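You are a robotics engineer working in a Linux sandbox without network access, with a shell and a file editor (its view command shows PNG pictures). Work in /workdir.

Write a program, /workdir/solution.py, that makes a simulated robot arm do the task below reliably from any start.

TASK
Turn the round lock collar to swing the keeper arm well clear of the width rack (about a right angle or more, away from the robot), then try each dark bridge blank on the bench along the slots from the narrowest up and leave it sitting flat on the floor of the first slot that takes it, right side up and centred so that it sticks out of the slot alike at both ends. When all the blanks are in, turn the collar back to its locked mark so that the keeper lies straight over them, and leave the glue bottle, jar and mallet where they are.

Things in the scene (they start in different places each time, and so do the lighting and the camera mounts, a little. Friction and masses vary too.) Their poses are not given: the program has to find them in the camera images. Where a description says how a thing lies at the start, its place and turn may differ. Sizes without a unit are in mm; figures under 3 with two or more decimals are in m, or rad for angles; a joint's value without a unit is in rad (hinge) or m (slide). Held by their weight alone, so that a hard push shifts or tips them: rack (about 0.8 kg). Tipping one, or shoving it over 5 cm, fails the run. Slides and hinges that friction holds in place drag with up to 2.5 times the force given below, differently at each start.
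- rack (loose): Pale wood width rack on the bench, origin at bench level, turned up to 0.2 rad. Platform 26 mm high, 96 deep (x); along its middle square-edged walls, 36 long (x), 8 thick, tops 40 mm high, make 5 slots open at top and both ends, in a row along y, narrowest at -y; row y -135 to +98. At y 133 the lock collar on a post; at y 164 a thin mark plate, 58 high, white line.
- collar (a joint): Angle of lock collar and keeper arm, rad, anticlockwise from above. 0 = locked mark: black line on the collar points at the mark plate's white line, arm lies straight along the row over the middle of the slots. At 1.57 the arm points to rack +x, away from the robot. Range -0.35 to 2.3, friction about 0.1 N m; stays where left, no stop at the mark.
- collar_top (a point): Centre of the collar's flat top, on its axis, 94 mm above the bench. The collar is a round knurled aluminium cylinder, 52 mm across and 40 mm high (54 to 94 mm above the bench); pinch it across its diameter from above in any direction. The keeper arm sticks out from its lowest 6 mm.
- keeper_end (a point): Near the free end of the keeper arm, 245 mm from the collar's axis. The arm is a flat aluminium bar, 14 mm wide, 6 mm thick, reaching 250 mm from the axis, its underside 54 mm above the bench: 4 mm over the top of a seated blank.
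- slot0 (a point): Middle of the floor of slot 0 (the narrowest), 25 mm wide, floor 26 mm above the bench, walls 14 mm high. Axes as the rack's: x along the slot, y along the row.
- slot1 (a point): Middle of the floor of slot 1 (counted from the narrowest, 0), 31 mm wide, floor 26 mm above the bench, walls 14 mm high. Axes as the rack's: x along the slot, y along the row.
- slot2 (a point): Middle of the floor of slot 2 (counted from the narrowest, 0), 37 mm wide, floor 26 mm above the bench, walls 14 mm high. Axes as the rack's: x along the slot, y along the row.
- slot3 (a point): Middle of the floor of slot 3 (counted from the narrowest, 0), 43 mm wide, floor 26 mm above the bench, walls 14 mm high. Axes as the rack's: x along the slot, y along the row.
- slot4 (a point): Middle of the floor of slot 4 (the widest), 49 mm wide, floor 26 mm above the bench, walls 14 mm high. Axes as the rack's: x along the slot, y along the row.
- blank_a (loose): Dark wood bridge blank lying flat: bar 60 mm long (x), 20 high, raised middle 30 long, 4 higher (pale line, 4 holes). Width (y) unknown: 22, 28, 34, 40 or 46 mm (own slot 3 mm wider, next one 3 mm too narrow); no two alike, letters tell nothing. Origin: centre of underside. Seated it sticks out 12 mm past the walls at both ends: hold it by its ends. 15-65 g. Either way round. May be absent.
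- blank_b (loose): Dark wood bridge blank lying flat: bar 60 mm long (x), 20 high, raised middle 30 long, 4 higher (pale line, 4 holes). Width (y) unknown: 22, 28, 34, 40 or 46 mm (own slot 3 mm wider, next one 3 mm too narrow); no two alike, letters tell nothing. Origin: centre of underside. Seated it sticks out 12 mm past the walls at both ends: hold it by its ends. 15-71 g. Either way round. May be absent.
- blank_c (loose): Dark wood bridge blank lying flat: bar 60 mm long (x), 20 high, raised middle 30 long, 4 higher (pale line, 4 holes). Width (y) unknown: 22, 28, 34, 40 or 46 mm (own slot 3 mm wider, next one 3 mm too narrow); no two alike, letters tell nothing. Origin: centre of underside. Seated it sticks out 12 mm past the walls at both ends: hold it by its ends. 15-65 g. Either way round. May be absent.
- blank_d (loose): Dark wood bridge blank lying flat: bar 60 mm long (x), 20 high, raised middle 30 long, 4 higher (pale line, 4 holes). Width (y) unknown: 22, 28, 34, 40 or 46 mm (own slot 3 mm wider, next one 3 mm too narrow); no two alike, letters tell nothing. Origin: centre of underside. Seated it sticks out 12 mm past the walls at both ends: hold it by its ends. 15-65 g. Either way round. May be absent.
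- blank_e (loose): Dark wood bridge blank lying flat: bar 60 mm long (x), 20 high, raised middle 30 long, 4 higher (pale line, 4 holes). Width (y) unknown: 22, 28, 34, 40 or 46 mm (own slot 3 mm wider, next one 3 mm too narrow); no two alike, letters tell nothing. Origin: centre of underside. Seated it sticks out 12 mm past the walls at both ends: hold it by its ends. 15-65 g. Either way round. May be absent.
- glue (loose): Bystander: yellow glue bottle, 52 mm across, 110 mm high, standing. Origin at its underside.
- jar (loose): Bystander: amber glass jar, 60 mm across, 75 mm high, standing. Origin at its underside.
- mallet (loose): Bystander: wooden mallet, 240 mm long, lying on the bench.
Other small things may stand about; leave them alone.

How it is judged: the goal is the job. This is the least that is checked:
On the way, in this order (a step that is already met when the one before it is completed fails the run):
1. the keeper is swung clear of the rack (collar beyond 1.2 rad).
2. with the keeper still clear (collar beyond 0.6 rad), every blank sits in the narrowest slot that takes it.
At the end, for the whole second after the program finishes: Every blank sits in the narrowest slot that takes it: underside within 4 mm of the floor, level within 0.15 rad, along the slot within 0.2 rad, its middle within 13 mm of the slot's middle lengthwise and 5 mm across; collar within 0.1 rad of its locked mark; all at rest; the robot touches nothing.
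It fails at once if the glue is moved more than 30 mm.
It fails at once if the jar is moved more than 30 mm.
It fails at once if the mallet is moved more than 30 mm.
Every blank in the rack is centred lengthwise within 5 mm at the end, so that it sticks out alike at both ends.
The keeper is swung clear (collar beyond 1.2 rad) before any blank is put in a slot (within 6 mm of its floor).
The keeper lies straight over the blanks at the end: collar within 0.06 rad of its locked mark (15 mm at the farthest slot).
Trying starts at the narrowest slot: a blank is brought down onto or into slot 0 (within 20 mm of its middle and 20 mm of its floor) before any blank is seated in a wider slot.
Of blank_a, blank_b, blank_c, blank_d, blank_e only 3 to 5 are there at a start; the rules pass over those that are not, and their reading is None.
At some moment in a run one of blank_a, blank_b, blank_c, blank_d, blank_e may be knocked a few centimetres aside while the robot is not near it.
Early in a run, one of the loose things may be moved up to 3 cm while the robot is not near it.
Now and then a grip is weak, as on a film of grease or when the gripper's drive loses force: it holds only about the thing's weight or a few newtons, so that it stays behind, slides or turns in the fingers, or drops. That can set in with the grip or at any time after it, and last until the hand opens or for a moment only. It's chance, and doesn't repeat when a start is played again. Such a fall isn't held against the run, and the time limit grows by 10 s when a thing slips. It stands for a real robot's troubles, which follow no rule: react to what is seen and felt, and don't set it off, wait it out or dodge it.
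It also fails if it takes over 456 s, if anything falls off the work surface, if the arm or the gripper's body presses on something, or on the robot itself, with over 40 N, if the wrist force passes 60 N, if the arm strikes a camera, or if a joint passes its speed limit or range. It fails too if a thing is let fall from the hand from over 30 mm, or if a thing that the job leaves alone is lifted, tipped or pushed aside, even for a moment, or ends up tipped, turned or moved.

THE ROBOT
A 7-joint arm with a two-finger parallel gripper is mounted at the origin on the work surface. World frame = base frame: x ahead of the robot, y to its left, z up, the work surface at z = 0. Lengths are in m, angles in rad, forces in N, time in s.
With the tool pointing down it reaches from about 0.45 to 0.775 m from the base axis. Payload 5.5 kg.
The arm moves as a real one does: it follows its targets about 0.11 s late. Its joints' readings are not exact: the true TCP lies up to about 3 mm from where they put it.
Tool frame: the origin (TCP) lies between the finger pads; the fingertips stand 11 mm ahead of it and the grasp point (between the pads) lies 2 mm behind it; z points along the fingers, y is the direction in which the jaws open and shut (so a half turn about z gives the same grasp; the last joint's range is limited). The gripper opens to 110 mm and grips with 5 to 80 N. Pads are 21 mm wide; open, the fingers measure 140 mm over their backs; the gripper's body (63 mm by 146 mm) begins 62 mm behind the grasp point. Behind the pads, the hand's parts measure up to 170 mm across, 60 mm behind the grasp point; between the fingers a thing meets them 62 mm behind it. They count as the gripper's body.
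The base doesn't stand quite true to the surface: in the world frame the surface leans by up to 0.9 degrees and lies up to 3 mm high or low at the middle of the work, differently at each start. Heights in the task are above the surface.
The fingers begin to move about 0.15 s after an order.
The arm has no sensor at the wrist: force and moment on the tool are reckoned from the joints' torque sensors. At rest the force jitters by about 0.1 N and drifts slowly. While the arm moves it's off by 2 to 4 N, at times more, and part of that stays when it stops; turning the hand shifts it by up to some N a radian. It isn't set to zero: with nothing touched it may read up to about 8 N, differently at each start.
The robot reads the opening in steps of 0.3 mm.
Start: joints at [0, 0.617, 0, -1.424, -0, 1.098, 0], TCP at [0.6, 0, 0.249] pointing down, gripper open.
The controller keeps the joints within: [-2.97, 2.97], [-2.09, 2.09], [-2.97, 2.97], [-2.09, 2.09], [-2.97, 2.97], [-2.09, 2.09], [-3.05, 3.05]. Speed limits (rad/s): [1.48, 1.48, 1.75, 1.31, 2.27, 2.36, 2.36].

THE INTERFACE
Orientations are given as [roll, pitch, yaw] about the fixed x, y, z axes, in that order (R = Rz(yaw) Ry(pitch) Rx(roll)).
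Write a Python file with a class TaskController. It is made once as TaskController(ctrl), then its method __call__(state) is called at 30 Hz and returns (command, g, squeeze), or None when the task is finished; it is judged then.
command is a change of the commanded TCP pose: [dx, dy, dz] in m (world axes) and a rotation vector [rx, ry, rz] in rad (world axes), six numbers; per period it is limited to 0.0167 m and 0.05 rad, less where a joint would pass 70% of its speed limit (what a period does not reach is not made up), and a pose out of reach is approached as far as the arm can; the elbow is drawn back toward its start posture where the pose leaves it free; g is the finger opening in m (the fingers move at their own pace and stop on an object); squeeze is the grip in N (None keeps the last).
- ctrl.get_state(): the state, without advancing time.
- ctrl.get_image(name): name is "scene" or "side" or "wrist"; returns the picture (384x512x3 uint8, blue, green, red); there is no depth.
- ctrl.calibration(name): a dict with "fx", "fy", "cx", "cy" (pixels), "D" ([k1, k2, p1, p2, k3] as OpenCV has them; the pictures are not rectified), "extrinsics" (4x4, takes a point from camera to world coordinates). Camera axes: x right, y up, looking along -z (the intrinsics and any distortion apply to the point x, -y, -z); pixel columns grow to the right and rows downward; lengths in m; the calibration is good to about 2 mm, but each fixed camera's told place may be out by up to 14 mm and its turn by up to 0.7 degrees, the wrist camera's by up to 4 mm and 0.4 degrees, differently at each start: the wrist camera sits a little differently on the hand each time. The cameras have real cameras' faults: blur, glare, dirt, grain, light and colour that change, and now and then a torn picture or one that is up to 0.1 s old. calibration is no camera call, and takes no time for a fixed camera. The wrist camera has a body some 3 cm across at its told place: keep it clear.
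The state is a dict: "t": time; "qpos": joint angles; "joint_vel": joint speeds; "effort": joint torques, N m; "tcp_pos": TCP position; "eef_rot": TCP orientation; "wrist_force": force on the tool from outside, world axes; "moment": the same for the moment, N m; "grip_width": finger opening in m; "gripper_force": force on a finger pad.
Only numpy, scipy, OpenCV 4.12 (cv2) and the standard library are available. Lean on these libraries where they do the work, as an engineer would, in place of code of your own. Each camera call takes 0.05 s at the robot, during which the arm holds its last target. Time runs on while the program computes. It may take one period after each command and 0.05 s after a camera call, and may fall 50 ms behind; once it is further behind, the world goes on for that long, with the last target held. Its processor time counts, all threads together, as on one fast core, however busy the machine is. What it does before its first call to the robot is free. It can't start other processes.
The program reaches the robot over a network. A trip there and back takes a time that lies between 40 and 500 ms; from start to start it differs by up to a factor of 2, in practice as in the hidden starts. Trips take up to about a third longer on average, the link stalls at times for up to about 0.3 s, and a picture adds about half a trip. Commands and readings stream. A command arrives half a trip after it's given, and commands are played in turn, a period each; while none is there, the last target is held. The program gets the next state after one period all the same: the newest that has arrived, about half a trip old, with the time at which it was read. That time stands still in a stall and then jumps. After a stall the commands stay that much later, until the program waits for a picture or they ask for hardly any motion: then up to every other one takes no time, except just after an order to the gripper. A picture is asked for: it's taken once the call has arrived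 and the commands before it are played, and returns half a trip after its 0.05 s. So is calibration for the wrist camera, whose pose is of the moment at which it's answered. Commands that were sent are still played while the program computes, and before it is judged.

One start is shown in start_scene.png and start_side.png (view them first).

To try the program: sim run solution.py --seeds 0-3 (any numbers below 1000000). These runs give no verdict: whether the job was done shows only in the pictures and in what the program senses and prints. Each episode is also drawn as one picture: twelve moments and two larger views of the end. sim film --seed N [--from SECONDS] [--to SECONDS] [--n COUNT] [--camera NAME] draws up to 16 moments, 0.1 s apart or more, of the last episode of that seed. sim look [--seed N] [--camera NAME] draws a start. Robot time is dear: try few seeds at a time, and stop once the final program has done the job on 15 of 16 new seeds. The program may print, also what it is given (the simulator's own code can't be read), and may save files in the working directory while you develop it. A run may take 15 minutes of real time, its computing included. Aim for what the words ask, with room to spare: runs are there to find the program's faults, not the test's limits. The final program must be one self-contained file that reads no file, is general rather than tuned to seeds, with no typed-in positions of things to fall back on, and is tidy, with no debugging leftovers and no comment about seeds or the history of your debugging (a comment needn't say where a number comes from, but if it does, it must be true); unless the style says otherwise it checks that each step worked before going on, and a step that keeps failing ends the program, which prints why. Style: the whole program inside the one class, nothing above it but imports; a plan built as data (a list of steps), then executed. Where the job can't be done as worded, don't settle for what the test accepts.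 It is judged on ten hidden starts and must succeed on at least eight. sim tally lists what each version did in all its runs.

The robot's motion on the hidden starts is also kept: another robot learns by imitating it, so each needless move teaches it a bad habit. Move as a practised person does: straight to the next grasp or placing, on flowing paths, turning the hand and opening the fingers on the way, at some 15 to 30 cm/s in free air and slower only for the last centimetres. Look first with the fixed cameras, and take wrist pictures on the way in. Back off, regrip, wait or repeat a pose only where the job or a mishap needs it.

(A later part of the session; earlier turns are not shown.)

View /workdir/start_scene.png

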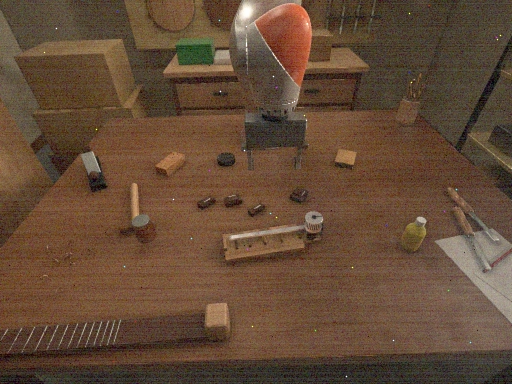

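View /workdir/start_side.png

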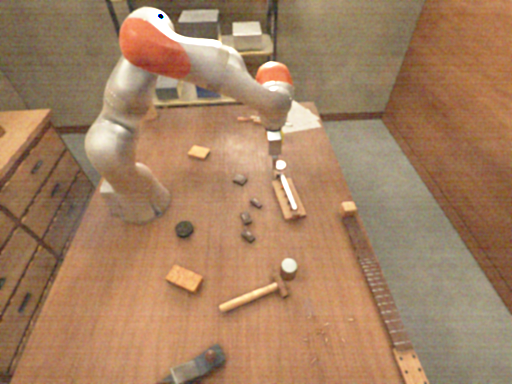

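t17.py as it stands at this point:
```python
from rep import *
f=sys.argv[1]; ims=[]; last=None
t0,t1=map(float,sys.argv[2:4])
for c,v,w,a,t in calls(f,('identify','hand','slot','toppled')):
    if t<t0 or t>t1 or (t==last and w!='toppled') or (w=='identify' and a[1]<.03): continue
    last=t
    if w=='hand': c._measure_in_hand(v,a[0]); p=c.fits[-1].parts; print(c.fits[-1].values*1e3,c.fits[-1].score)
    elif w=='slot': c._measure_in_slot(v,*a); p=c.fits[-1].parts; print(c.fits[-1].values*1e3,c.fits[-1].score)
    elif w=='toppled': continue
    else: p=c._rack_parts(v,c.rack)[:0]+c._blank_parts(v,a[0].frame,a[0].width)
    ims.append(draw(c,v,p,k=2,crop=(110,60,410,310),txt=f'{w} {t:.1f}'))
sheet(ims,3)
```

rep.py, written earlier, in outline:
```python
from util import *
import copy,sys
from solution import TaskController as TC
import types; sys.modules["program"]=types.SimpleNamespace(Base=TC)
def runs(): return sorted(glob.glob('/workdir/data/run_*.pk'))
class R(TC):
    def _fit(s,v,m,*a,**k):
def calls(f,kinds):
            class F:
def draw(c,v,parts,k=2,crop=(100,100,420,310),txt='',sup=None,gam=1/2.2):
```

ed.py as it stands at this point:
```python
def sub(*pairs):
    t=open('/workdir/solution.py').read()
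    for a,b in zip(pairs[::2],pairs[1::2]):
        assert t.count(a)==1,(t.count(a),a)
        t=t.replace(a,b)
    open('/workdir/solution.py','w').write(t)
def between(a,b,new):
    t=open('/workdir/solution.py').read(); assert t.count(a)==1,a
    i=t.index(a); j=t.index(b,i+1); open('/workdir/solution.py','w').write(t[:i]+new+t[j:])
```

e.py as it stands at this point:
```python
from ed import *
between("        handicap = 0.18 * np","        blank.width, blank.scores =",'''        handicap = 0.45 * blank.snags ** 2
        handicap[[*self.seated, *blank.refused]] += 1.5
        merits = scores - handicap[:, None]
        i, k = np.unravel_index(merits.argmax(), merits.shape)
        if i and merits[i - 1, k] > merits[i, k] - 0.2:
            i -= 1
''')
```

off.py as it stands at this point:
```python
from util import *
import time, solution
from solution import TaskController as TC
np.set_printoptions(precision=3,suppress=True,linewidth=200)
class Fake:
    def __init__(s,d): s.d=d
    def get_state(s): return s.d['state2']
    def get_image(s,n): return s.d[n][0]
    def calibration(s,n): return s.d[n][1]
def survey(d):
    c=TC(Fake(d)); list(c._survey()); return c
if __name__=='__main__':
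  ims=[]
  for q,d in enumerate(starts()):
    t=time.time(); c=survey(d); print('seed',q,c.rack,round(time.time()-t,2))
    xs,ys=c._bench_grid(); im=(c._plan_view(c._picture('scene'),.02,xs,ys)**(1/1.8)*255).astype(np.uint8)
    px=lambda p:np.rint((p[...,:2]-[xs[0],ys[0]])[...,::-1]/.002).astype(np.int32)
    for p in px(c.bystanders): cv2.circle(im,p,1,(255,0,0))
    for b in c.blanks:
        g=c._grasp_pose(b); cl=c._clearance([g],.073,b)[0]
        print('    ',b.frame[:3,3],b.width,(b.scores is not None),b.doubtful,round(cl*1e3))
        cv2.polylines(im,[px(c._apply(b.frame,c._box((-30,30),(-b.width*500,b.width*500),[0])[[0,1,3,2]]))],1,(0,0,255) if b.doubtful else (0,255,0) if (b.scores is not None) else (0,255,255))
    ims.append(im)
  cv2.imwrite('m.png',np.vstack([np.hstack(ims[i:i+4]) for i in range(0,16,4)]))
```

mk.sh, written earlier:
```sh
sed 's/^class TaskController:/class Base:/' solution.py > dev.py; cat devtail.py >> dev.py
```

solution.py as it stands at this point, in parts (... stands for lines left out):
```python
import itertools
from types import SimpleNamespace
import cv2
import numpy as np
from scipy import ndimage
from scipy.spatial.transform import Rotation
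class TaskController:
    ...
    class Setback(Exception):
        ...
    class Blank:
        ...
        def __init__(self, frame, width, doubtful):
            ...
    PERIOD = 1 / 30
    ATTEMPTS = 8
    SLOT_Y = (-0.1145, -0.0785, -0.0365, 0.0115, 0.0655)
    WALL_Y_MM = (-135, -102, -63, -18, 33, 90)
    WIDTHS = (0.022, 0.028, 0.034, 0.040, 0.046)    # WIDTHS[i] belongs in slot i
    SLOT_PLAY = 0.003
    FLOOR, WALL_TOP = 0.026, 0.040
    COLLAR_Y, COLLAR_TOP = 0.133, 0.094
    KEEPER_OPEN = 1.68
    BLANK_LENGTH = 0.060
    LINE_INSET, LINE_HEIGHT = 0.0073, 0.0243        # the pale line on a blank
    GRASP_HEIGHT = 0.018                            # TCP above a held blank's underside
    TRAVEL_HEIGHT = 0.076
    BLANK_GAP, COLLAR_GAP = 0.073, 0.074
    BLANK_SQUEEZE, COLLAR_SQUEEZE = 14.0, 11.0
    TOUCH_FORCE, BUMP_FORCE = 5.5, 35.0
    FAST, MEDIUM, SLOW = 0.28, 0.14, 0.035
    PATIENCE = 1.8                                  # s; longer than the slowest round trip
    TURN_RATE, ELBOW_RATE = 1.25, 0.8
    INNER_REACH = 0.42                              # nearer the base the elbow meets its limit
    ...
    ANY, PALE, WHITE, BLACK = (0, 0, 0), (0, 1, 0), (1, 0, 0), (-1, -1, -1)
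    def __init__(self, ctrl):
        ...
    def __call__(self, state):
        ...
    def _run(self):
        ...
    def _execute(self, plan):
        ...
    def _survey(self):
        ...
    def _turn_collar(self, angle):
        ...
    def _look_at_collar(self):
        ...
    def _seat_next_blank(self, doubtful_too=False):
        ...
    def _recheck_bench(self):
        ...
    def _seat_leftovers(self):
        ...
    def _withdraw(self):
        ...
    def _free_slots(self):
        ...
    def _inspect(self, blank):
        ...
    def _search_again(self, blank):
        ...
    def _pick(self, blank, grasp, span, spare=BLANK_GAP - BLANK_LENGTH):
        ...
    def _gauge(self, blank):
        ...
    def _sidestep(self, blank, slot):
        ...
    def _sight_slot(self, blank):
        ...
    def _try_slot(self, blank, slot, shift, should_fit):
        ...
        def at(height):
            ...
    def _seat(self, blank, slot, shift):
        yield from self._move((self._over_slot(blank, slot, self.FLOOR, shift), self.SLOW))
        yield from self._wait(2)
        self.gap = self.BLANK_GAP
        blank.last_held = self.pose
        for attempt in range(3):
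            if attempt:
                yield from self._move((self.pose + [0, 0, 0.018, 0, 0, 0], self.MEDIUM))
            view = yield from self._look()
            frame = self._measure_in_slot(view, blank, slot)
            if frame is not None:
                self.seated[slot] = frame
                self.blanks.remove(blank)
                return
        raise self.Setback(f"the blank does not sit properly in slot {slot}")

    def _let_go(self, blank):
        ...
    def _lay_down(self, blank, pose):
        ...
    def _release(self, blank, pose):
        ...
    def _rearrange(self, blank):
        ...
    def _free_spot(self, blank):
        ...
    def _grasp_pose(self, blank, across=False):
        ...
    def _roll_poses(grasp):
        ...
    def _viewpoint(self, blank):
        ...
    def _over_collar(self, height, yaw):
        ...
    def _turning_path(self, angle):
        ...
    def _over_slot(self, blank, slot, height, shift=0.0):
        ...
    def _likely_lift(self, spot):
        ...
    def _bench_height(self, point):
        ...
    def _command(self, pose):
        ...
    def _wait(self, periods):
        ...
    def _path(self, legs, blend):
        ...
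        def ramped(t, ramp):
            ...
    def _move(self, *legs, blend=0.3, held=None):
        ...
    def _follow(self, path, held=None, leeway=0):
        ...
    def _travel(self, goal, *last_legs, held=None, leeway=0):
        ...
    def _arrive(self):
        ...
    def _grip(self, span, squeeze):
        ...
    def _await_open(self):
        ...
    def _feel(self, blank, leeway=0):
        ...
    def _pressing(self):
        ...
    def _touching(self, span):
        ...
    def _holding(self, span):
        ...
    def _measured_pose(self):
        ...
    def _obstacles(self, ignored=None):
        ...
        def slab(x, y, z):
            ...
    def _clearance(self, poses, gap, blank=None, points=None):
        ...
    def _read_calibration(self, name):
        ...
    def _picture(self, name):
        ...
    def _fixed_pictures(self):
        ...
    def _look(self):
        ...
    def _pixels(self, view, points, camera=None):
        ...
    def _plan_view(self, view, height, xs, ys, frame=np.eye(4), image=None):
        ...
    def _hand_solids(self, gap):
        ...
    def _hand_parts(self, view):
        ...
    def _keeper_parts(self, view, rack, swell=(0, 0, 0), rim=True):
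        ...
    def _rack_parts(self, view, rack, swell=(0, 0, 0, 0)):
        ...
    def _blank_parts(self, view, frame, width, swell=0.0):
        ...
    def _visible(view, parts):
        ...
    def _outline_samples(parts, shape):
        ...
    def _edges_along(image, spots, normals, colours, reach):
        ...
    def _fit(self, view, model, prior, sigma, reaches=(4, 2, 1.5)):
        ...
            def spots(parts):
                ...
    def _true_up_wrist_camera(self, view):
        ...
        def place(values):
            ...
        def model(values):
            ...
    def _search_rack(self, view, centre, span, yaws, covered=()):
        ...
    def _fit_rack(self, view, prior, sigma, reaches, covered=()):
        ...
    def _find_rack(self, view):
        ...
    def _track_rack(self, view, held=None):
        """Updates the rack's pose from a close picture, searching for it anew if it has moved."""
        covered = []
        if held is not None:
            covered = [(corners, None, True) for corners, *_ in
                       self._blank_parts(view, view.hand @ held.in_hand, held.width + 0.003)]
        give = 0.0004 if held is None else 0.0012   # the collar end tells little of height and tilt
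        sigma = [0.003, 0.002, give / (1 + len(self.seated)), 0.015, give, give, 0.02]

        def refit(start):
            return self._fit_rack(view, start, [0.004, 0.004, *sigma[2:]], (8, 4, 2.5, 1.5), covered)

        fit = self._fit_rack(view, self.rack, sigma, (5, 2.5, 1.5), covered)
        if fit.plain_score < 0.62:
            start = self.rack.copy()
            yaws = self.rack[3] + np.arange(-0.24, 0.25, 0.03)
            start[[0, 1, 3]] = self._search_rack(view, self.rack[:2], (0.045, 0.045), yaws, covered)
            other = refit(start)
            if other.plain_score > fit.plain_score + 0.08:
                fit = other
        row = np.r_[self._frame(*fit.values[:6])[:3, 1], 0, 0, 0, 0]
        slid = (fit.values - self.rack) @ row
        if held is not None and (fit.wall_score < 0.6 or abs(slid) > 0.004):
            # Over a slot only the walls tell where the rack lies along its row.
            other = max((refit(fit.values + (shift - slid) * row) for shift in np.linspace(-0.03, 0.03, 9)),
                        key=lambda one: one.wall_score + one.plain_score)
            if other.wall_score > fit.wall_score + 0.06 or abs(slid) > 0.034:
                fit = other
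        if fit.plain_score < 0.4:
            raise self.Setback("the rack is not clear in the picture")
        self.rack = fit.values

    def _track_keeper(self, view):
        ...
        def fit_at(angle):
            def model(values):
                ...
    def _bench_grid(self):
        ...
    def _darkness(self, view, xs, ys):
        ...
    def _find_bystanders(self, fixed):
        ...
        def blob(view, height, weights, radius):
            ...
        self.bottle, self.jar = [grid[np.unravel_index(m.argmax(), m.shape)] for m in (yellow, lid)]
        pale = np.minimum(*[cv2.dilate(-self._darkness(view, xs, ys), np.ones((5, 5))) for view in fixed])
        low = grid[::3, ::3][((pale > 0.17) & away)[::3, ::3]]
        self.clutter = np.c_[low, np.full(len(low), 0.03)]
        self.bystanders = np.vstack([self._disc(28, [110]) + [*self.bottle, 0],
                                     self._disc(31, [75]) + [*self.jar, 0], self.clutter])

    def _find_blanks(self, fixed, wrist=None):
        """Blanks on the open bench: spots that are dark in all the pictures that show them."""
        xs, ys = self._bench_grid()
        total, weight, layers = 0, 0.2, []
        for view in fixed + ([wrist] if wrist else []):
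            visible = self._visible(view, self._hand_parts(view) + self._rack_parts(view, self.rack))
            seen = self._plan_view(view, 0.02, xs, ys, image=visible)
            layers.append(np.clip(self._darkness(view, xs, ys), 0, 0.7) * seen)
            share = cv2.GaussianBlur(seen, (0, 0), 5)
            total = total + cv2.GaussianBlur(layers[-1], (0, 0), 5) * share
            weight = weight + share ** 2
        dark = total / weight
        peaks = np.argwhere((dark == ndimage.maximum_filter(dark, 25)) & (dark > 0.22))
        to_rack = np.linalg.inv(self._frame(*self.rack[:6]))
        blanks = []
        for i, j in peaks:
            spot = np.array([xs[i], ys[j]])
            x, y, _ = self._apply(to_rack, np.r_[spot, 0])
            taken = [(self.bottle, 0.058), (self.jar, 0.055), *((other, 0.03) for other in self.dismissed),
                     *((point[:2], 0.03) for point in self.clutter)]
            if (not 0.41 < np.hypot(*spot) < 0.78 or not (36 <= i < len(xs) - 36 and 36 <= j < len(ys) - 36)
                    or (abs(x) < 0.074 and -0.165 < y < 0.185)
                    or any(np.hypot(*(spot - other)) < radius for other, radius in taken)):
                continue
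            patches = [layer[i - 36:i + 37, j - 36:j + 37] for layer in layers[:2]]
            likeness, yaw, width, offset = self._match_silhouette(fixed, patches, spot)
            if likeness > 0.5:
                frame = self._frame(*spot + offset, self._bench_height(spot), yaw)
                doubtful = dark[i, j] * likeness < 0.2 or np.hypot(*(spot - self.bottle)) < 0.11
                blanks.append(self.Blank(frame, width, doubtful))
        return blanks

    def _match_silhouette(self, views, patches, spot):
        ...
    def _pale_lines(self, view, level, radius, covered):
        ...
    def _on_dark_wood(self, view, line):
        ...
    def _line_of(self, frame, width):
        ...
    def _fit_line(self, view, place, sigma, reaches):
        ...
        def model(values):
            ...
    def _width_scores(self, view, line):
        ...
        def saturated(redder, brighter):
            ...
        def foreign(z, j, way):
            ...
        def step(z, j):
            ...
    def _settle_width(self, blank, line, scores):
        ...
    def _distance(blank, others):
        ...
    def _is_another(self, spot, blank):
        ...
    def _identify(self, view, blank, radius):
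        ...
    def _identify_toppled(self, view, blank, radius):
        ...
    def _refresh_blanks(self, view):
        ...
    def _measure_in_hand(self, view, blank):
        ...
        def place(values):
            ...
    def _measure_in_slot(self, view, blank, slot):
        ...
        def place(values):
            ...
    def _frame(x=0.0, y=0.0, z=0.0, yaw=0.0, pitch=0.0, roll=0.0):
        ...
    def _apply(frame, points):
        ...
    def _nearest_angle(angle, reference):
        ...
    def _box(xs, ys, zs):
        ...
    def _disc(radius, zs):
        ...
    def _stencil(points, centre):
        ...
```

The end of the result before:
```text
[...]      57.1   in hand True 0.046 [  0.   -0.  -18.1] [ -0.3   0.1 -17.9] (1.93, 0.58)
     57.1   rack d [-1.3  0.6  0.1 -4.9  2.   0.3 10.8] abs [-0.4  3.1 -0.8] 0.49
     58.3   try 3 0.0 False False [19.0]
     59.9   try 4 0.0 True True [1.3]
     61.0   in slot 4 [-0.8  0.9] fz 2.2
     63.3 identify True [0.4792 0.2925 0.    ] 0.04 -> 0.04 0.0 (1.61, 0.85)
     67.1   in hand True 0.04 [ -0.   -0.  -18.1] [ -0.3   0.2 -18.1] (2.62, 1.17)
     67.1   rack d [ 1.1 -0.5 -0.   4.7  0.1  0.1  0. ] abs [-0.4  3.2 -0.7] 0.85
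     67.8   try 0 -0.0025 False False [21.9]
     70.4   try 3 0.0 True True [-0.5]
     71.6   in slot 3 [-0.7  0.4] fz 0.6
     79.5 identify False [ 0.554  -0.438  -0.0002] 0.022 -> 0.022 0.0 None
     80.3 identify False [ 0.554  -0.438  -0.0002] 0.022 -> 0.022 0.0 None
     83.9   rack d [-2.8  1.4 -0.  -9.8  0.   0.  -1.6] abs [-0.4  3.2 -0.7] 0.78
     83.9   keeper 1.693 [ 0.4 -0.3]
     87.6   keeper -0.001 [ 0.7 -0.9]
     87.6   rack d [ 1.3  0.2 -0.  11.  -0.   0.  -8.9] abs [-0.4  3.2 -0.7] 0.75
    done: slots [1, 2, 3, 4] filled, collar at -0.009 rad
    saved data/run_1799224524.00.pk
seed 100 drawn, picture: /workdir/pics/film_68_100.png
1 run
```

```bash
cd /workdir && python3 t17.py data/run_1799224524.00.pk 35 58 >/dev/null; cp m.png m1.png; cat > t30.py <<'E'
from rep import *
f=sys.argv[1]; rec,log,cams=pickle.load(open(f,'rb'))
c,v,*_=list(calls(f,('rack',)))[-1]; xs,ys=c._bench_grid(); ims=[]
px=lambda p:np.rint((p[...,:2]-[xs[0],ys[0]])[...,::-1]/.002).astype(np.int32)
for r in rec:
    if r['name']=='wrist': continue
    class F:
        get_state=staticmethod(lambda:r['state']); get_image=staticmethod(lambda n:r['raw'])
    c.ctrl=F; v=c._picture(r['name']); im=(c._plan_view(v,.02,xs,ys)**(1/1.8)*255).astype(np.uint8)
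    for p in px(c.bystanders): cv2.circle(im,p,0,(255,0,0))
    cv2.circle(im,px(np.array(list(map(float,sys.argv[2:4])))),18,(0,0,255)); ims.append(cv2.resize(im,None,fx=1.5,fy=1.5))
sheet(ims,2)
E
python3 t30.py data/run_1799224524.00.pk .554 -.438
```

View /workdir/m1.png

View /workdir/m.png

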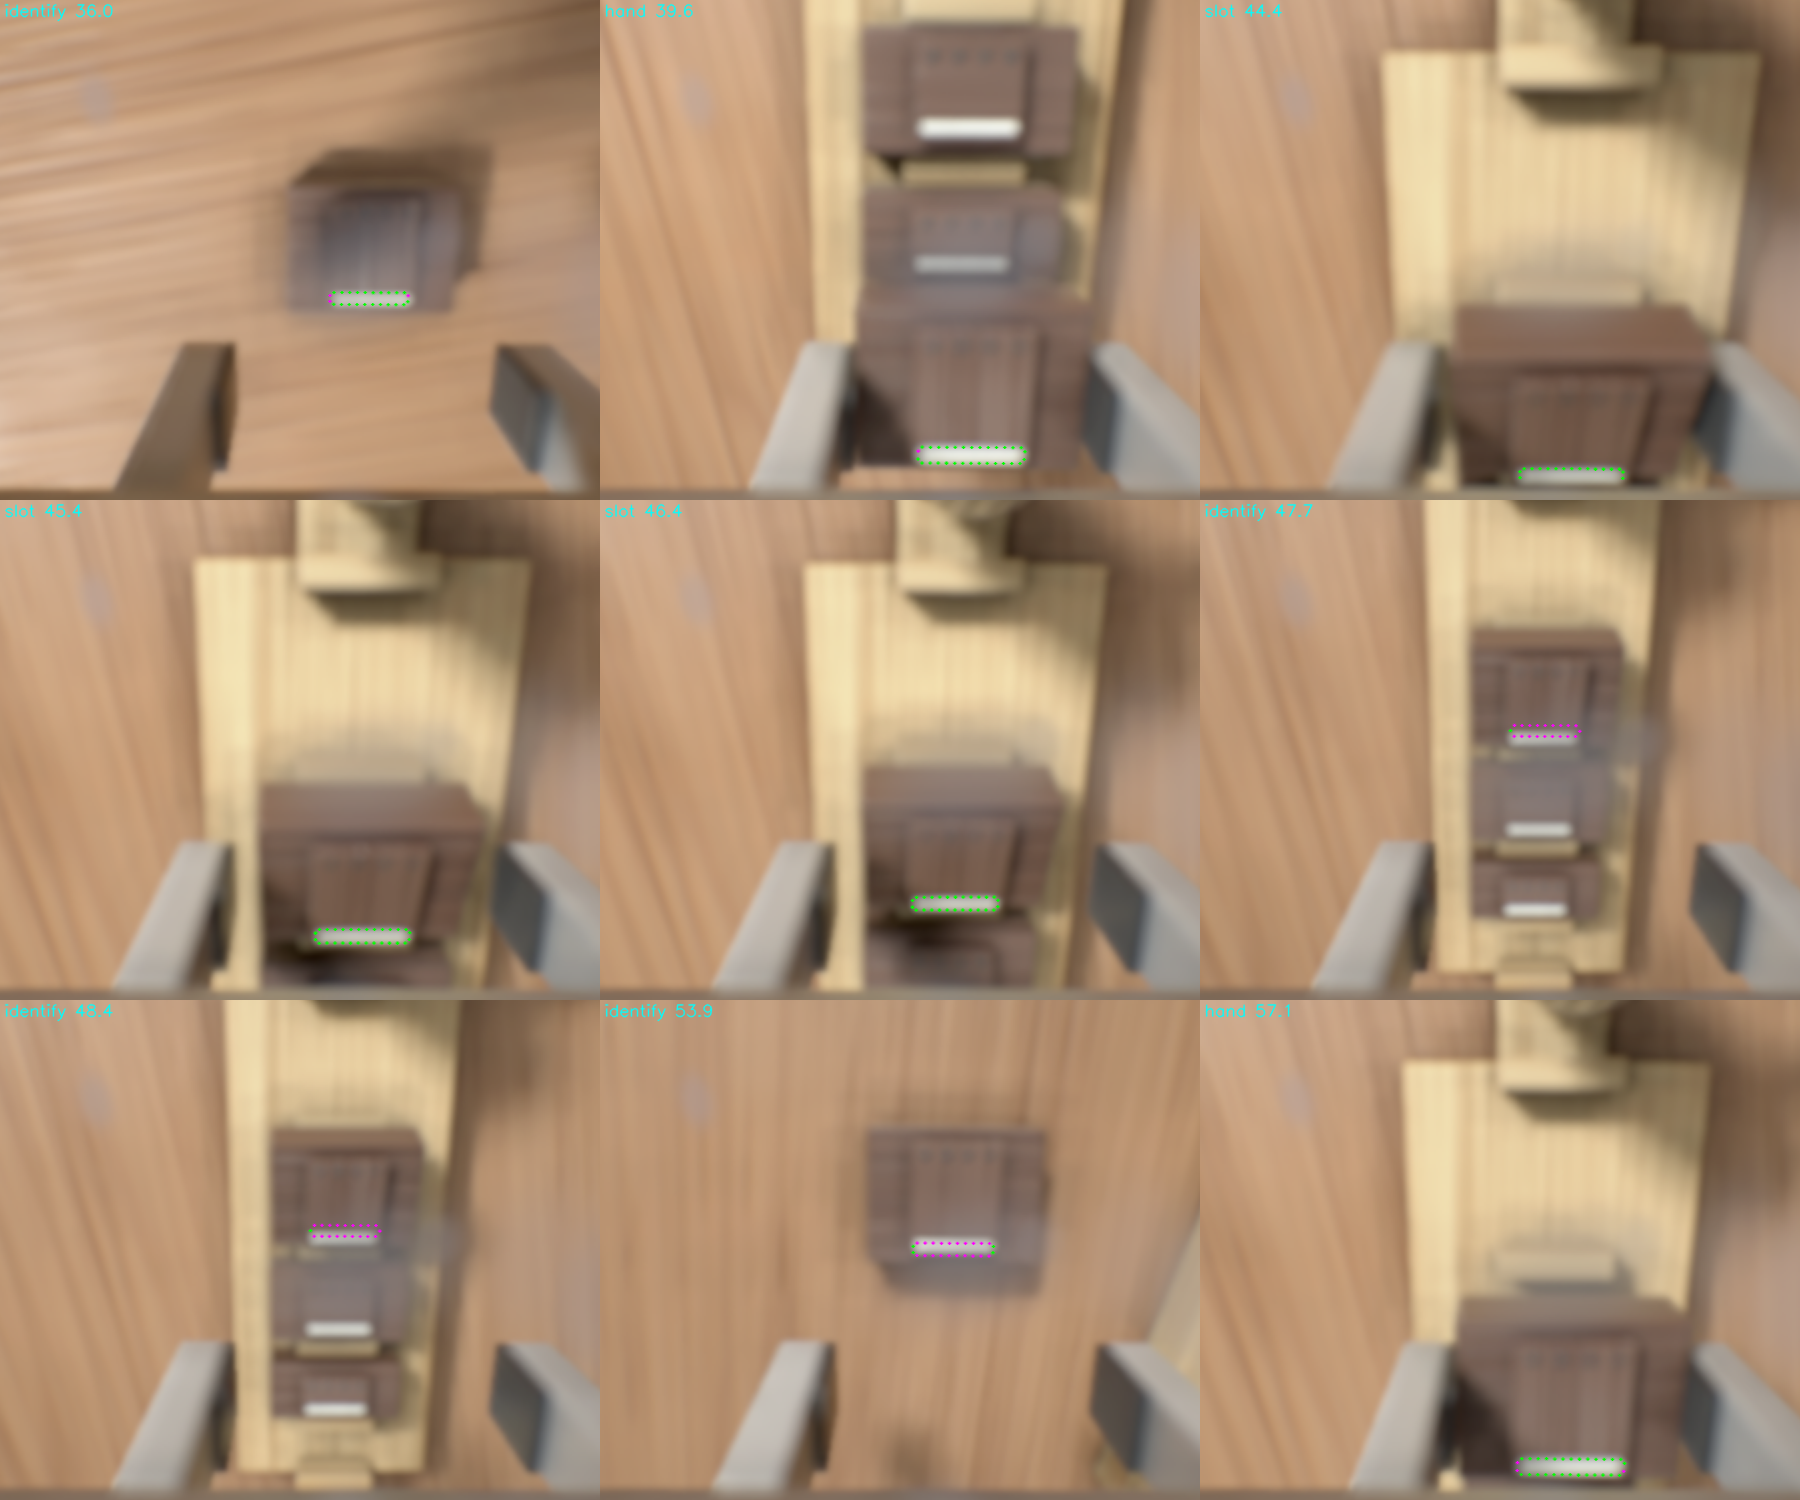

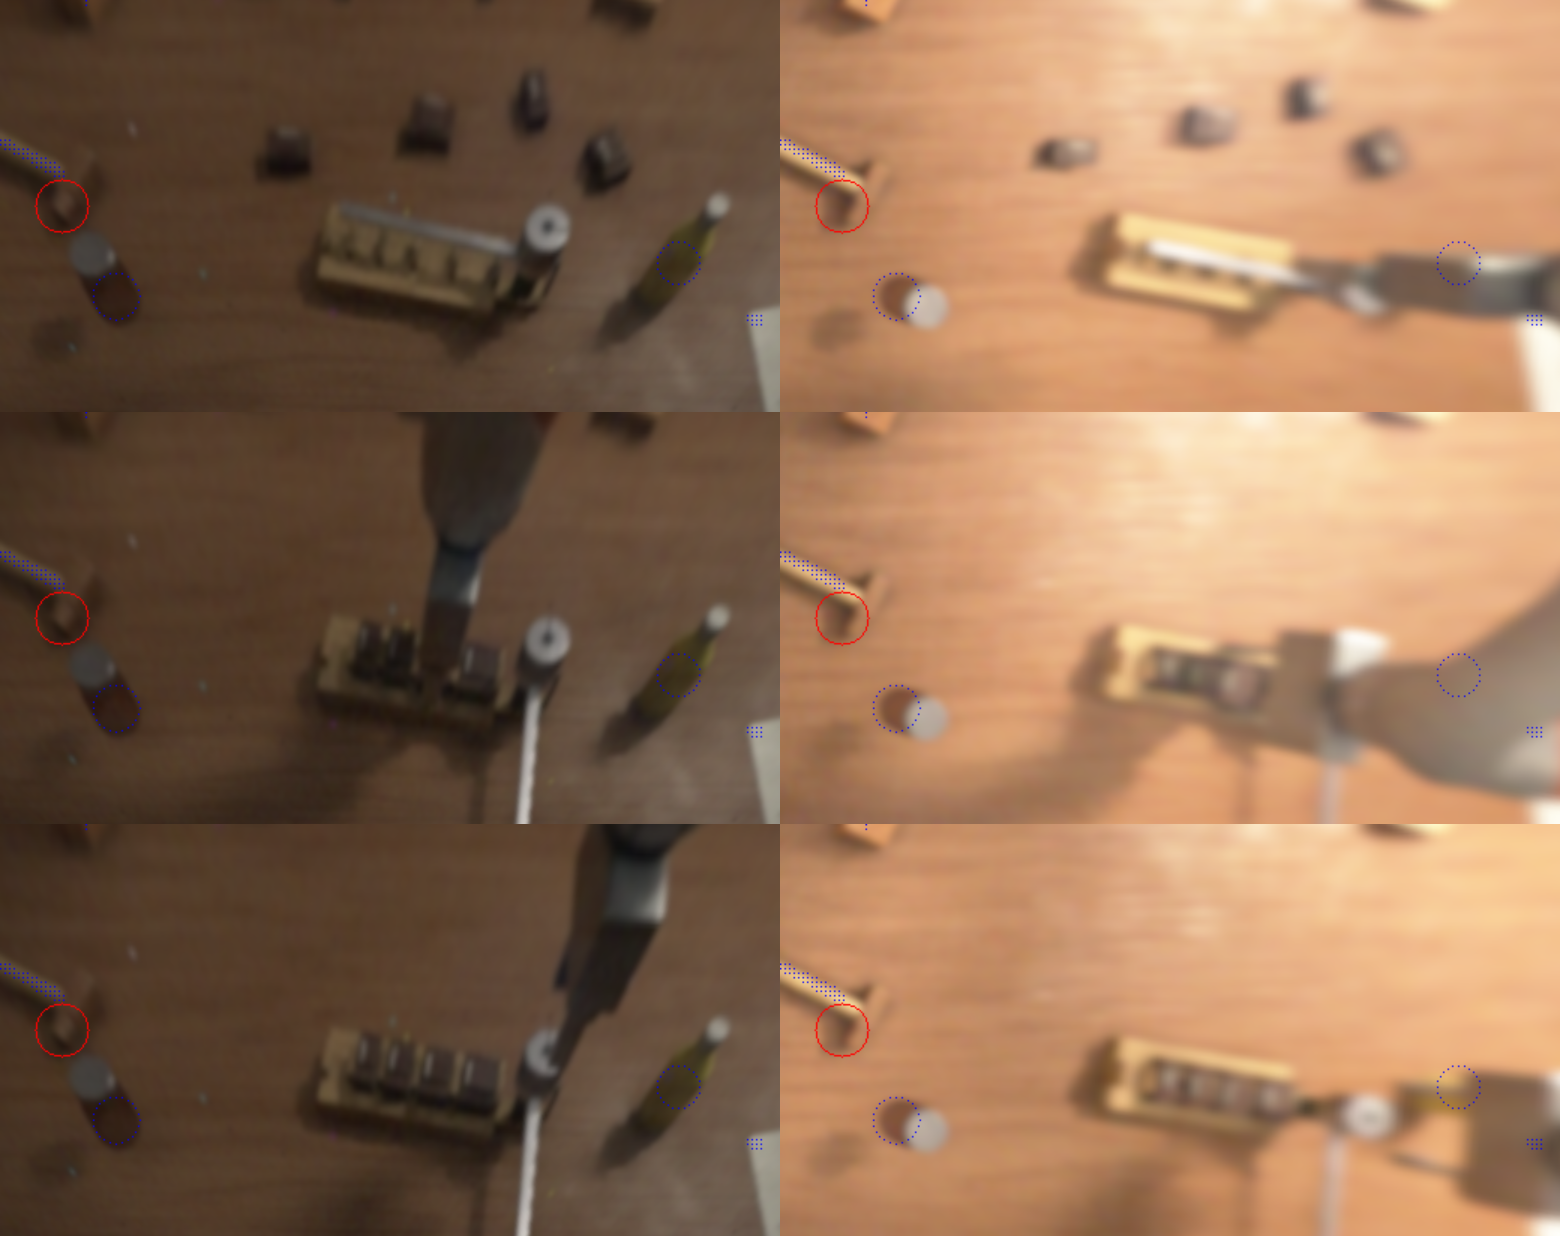

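```bash
cd /workdir && cat > e.py <<'E'
from ed import *
sub("""            if likeness > 0.5:
""","""            if likeness > 0.5 and dark[i, j] * likeness > faintest:
""","def _find_blanks(self, fixed, wrist=None):","def _find_blanks(self, fixed, wrist=None, faintest=0.0):",
"if held is not None and (fit.wall_score < 0.6 or abs(slid) > 0.004):","if held is not None and (not self.seated or fit.wall_score < 0.3 or abs(slid) > 0.004):",
"""        raise self.Setback(f"the blank does not sit""","""        blank.snags[slot] += 0.7
        raise self.Setback(f"the blank does not sit""")
E
python3 e.py; cat > t31.py <<'E'
from rep import *
import re
src=open('solution.py').read().replace("blanks.append(self.Blank(frame, width, doubtful))","blanks.append(self.Blank(frame, width, doubtful)); blanks[-1].q=(dark[i,j],likeness,np.hypot(*(spot-self.bottle)),np.hypot(*(self.clutter[:,:2]-spot).T).min() if len(self.clutter) else 9)")
ns={}; exec(src,ns); T2=ns['TaskController']; real=[]
for f in sorted(glob.glob('r3/*.pk'))+runs():
    rec,log,cams=pickle.load(open(f,'rb')); c0,*_=list(calls(f,('rack',)))[-1]
    class F:
        get_state=staticmethod(lambda:r['state']); get_image=staticmethod(lambda n:r['raw'])
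    r=rec[0]; c=T2(F); c.cameras=cams; c.rack=c0.rack.copy(); c.bottle,c.jar,c.clutter=c0.bottle,c0.jar,c0.bystanders[48:]
    V=[]
    for r in rec:
        if r['name']!='wrist': V.append(c._picture(r['name']))
    real+=[b.q for b in c._find_blanks(V[:2]) if b.q[2]>.11]
    for k in range(2,len(V),2):
        for b in c._find_blanks(V[k:k+2]): print(f[-12:],k,b.frame[:2,3],np.array(b.q),round(b.q[0]*b.q[1],2))
real=np.array(real); print(np.sort(real[:,0]*real[:,1])[:20],np.sort(real[:,3])[:20])
E
python3 t31.py
```

```text
223270.48.pk 2 [0.61 0.33] [0.38 0.74 0.06 0.79] 0.28
223561.15.pk 2 [0.68 0.03] [0.26 0.51 0.43 0.44] 0.13
223565.52.pk 2 [0.61 0.33] [0.38 0.74 0.06 0.79] 0.28
223565.61.pk 2 [0.59 0.36] [0.36 0.86 0.06 0.04] 0.31
223565.61.pk 4 [0.58 0.35] [0.29 0.89 0.06 0.04] 0.26
223566.24.pk 2 [0.47 0.28] [0.46 0.93 0.23 0.19] 0.43
223566.24.pk 2 [0.47 0.13] [0.53 0.84 0.31 0.27] 0.44
223566.24.pk 2 [ 0.58 -0.22] [0.41 0.9  0.61 0.23] 0.36
223566.24.pk 4 [0.47 0.28] [0.46 0.93 0.23 0.19] 0.43
223566.24.pk 4 [0.47 0.13] [0.53 0.84 0.31 0.28] 0.44
223566.24.pk 4 [ 0.58 -0.22] [0.41 0.9  0.61 0.23] 0.37
223566.24.pk 6 [0.47 0.28] [0.46 0.93 0.23 0.19] 0.43
223566.24.pk 6 [0.47 0.13] [0.53 0.84 0.31 0.28] 0.44
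223566.24.pk 6 [ 0.58 -0.22] [0.42 0.9  0.61 0.23] 0.37
223566.24.pk 8 [0.47 0.28] [0.46 0.93 0.23 0.19] 0.43
223566.24.pk 8 [0.47 0.13] [0.52 0.84 0.31 0.27] 0.44
223566.24.pk 8 [ 0.58 -0.22] [0.41 0.89 0.61 0.23] 0.36
223566.24.pk 10 [0.47 0.28] [0.46 0.93 0.23 0.19] 0.43
223566.24.pk 10 [0.47 0.13] [0.53 0.84 0.31 0.27] 0.44
223566.24.pk 10 [ 0.58 -0.22] [0.41 0.9  0.61 0.23] 0.37
223891.23.pk 2 [0.61 0.33] [0.36 0.85 0.06 0.78] 0.3
224524.00.pk 2 [ 0.55 -0.44] [0.25 0.62 0.83 0.05] 0.16
224524.00.pk 4 [ 0.55 -0.44] [0.25 0.62 0.83 0.05] 0.15
224524.00.pk 4 [0.69 0.33] [0.52 0.62 0.08 0.14] 0.32
[0.15 0.17 0.23 0.23 0.23 0.23 0.24 0.25 0.26 0.26 0.27 0.27 0.28 0.29 0.3  0.3  0.31 0.31 0.31 0.31] [0.06 0.06 0.07 0.09 0.09 0.1  0.11 0.11 0.11 0.11 0.11 0.12 0.13 0.13 0.14 0.14 0.14 0.15 0.17 0.17]
```

```bash
cd /workdir && cat > e.py <<'E'
from ed import *
sub(", wrist=None, faintest=0.0):",", wrist=None):")
between("            if likeness > 0.5 and dark","        return blanks",'''            faint = dark[i, j] * likeness < 0.2
            mallet_head = faint and (np.hypot(*(self.clutter[:, :2] - spot).T) < 0.06).any()
            if likeness > 0.5 and not mallet_head:
                frame = self._frame(*spot + offset, self._bench_height(spot), yaw)
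                blanks.append(self.Blank(frame, width, faint or np.hypot(*(spot - self.bottle)) < 0.11))
''')
E
python3 e.py; python3 off.py | awk '/seed/{printf "\n%s %s:",$1,$2;next}{printf " %s/%s/%s",$(NF-2),$(NF-1),$NF}'; echo; sim run solution.py --seeds 200-203
```

```text

seed 0: True/False/99 True/False/41 False/False/28 True/False/106 True/False/21
seed 1: False/False/40 True/False/28 True/False/10 False/False/78 True/False/64
seed 2: False/False/40 True/False/22 True/False/27 False/False/43 True/False/49
seed 3: False/False/43 False/False/67 True/False/55 False/False/46 True/False/26
seed 4: False/False/40 False/False/46 False/False/47 True/False/28 True/False/32
seed 5: False/False/58 False/False/88 True/False/84 True/False/21 True/False/44 False/True/0
seed 6: False/False/42 False/False/83 True/False/40
seed 7: False/False/52 False/False/149 False/False/36 True/False/63 False/True/0
seed 8: False/False/58 True/False/99 True/False/75
seed 9: False/False/50 True/False/57 False/False/28 False/False/7
seed 10: True/False/226 True/False/63 True/False/48
seed 11: False/False/110 True/False/45 False/False/65 True/False/44 False/False/20
seed 12: True/False/10 True/False/71 False/False/39 True/False/73
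seed 13: False/False/110 False/False/153 True/False/77
seed 14: False/False/93 False/False/84 True/False/6
seed 15: True/False/77 True/False/87 True/False/13
seed 200: stopped at 5.00 s: the force at the wrist passed 60 N (5.0 s, 0.78 s of it while the program computed)
  peaks (forces smoothed over 0.04 s; joint_speed as a share of its limit): {'wrist_N': 67.45, 'joint_speed': 0.32}
seed 201: ran (54.17 s, 1.35 s of it while the program computed)
  peaks (forces smoothed over 0.04 s; joint_speed as a share of its limit): {'wrist_N': 24.9, 'joint_speed': 0.57}
  printed:
    33.4 s, seat blank 3: the blank has slipped out of the fingers
    done: slots [0, 3, 4] filled, collar at -0.003 rad
seed 202: ran (74.26 s, 1.82 s of it while the program computed)
  peaks (forces smoothed over 0.04 s; joint_speed as a share of its limit): {'wrist_N': 21.69, 'joint_speed': 0.56}
  printed:
    37.1 s, seat blank 3: the blank has slipped out of the fingers
    done: slots [0, 1, 2, 3, 4] filled, collar at 0.001 rad
seed 203: ran (59.34 s, 1.29 s of it while the program computed)
  peaks (forces smoothed over 0.04 s; joint_speed as a share of its limit): {'wrist_N': 27.73, 'joint_speed': 0.56}
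  printed:
    done: slots [2, 3, 4] filled, collar at 0.006 rad
seed 200 drawn, picture: /workdir/pics/film_72_200.png
seed 201 drawn, picture: /workdir/pics/film_72_201.png
seed 202 drawn, picture: /workdir/pics/film_72_202.png
seed 203 drawn, picture: /workdir/pics/film_72_203.png
4 run
```

View /workdir/pics/film_72_200.png

```bash
cd /workdir && cat > stoptail.py <<'E'
Dev=TaskController
class TaskController(Dev):
    def _track_keeper(s,v):
        super()._track_keeper(v); print(s.rack); raise StopIteration
E
sh mk.sh; cat dev.py stoptail.py > stop.py; mv data/run_* r3/; sim run stop.py --seeds 200 | grep -v "^ *File\|^ *yield\|\^\^"
```

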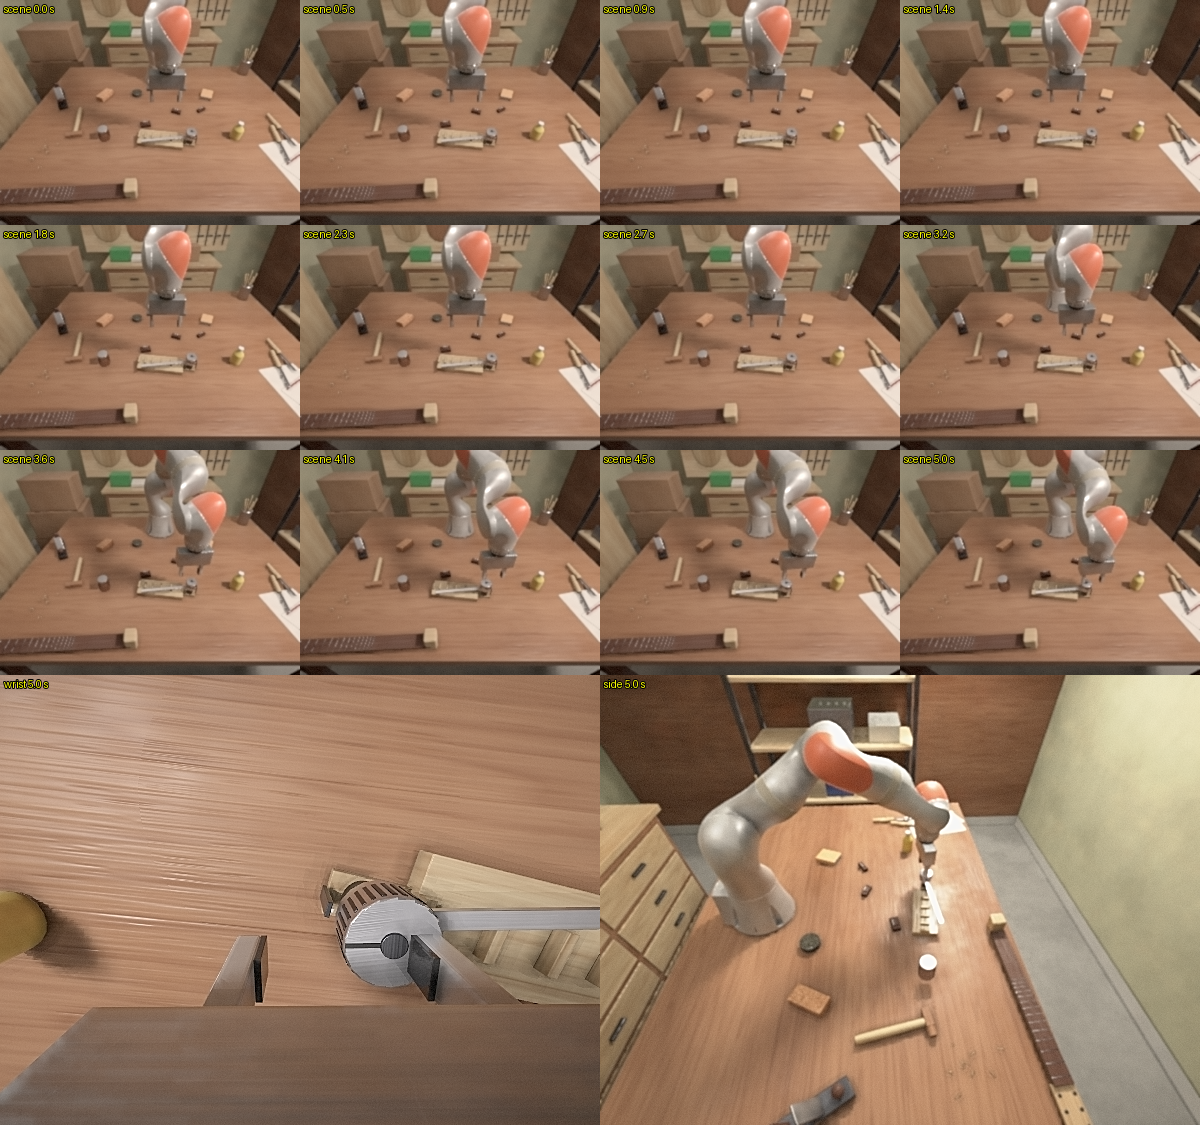

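```text
seed 200: ran (5.63 s, 0.73 s of it while the program computed)
  peaks (forces smoothed over 0.04 s; joint_speed as a share of its limit): {'wrist_N': 2.47, 'joint_speed': 0.32}
  printed:
      4.2   rack d [-0.6  1.  -0.2  0.7 -0.1  0.1 -0.9] abs [ 4.2 -6.   1.7] 0.78
      4.2   keeper 0.239 [-0.2 -0.6]
    [ 0.6474  0.0013  0.0042 -0.1272 -0.006   0.0017  0.2389]
    Traceback (most recent call last):
    StopIteration
    
    The above exception was the direct cause of the following exception:
    
    Traceback (most recent call last):
    RuntimeError: generator raised StopIteration
    
    saved data/run_1799224663.58.pk
seed 200 drawn, picture: /workdir/pics/film_73_200.png
1 run
```

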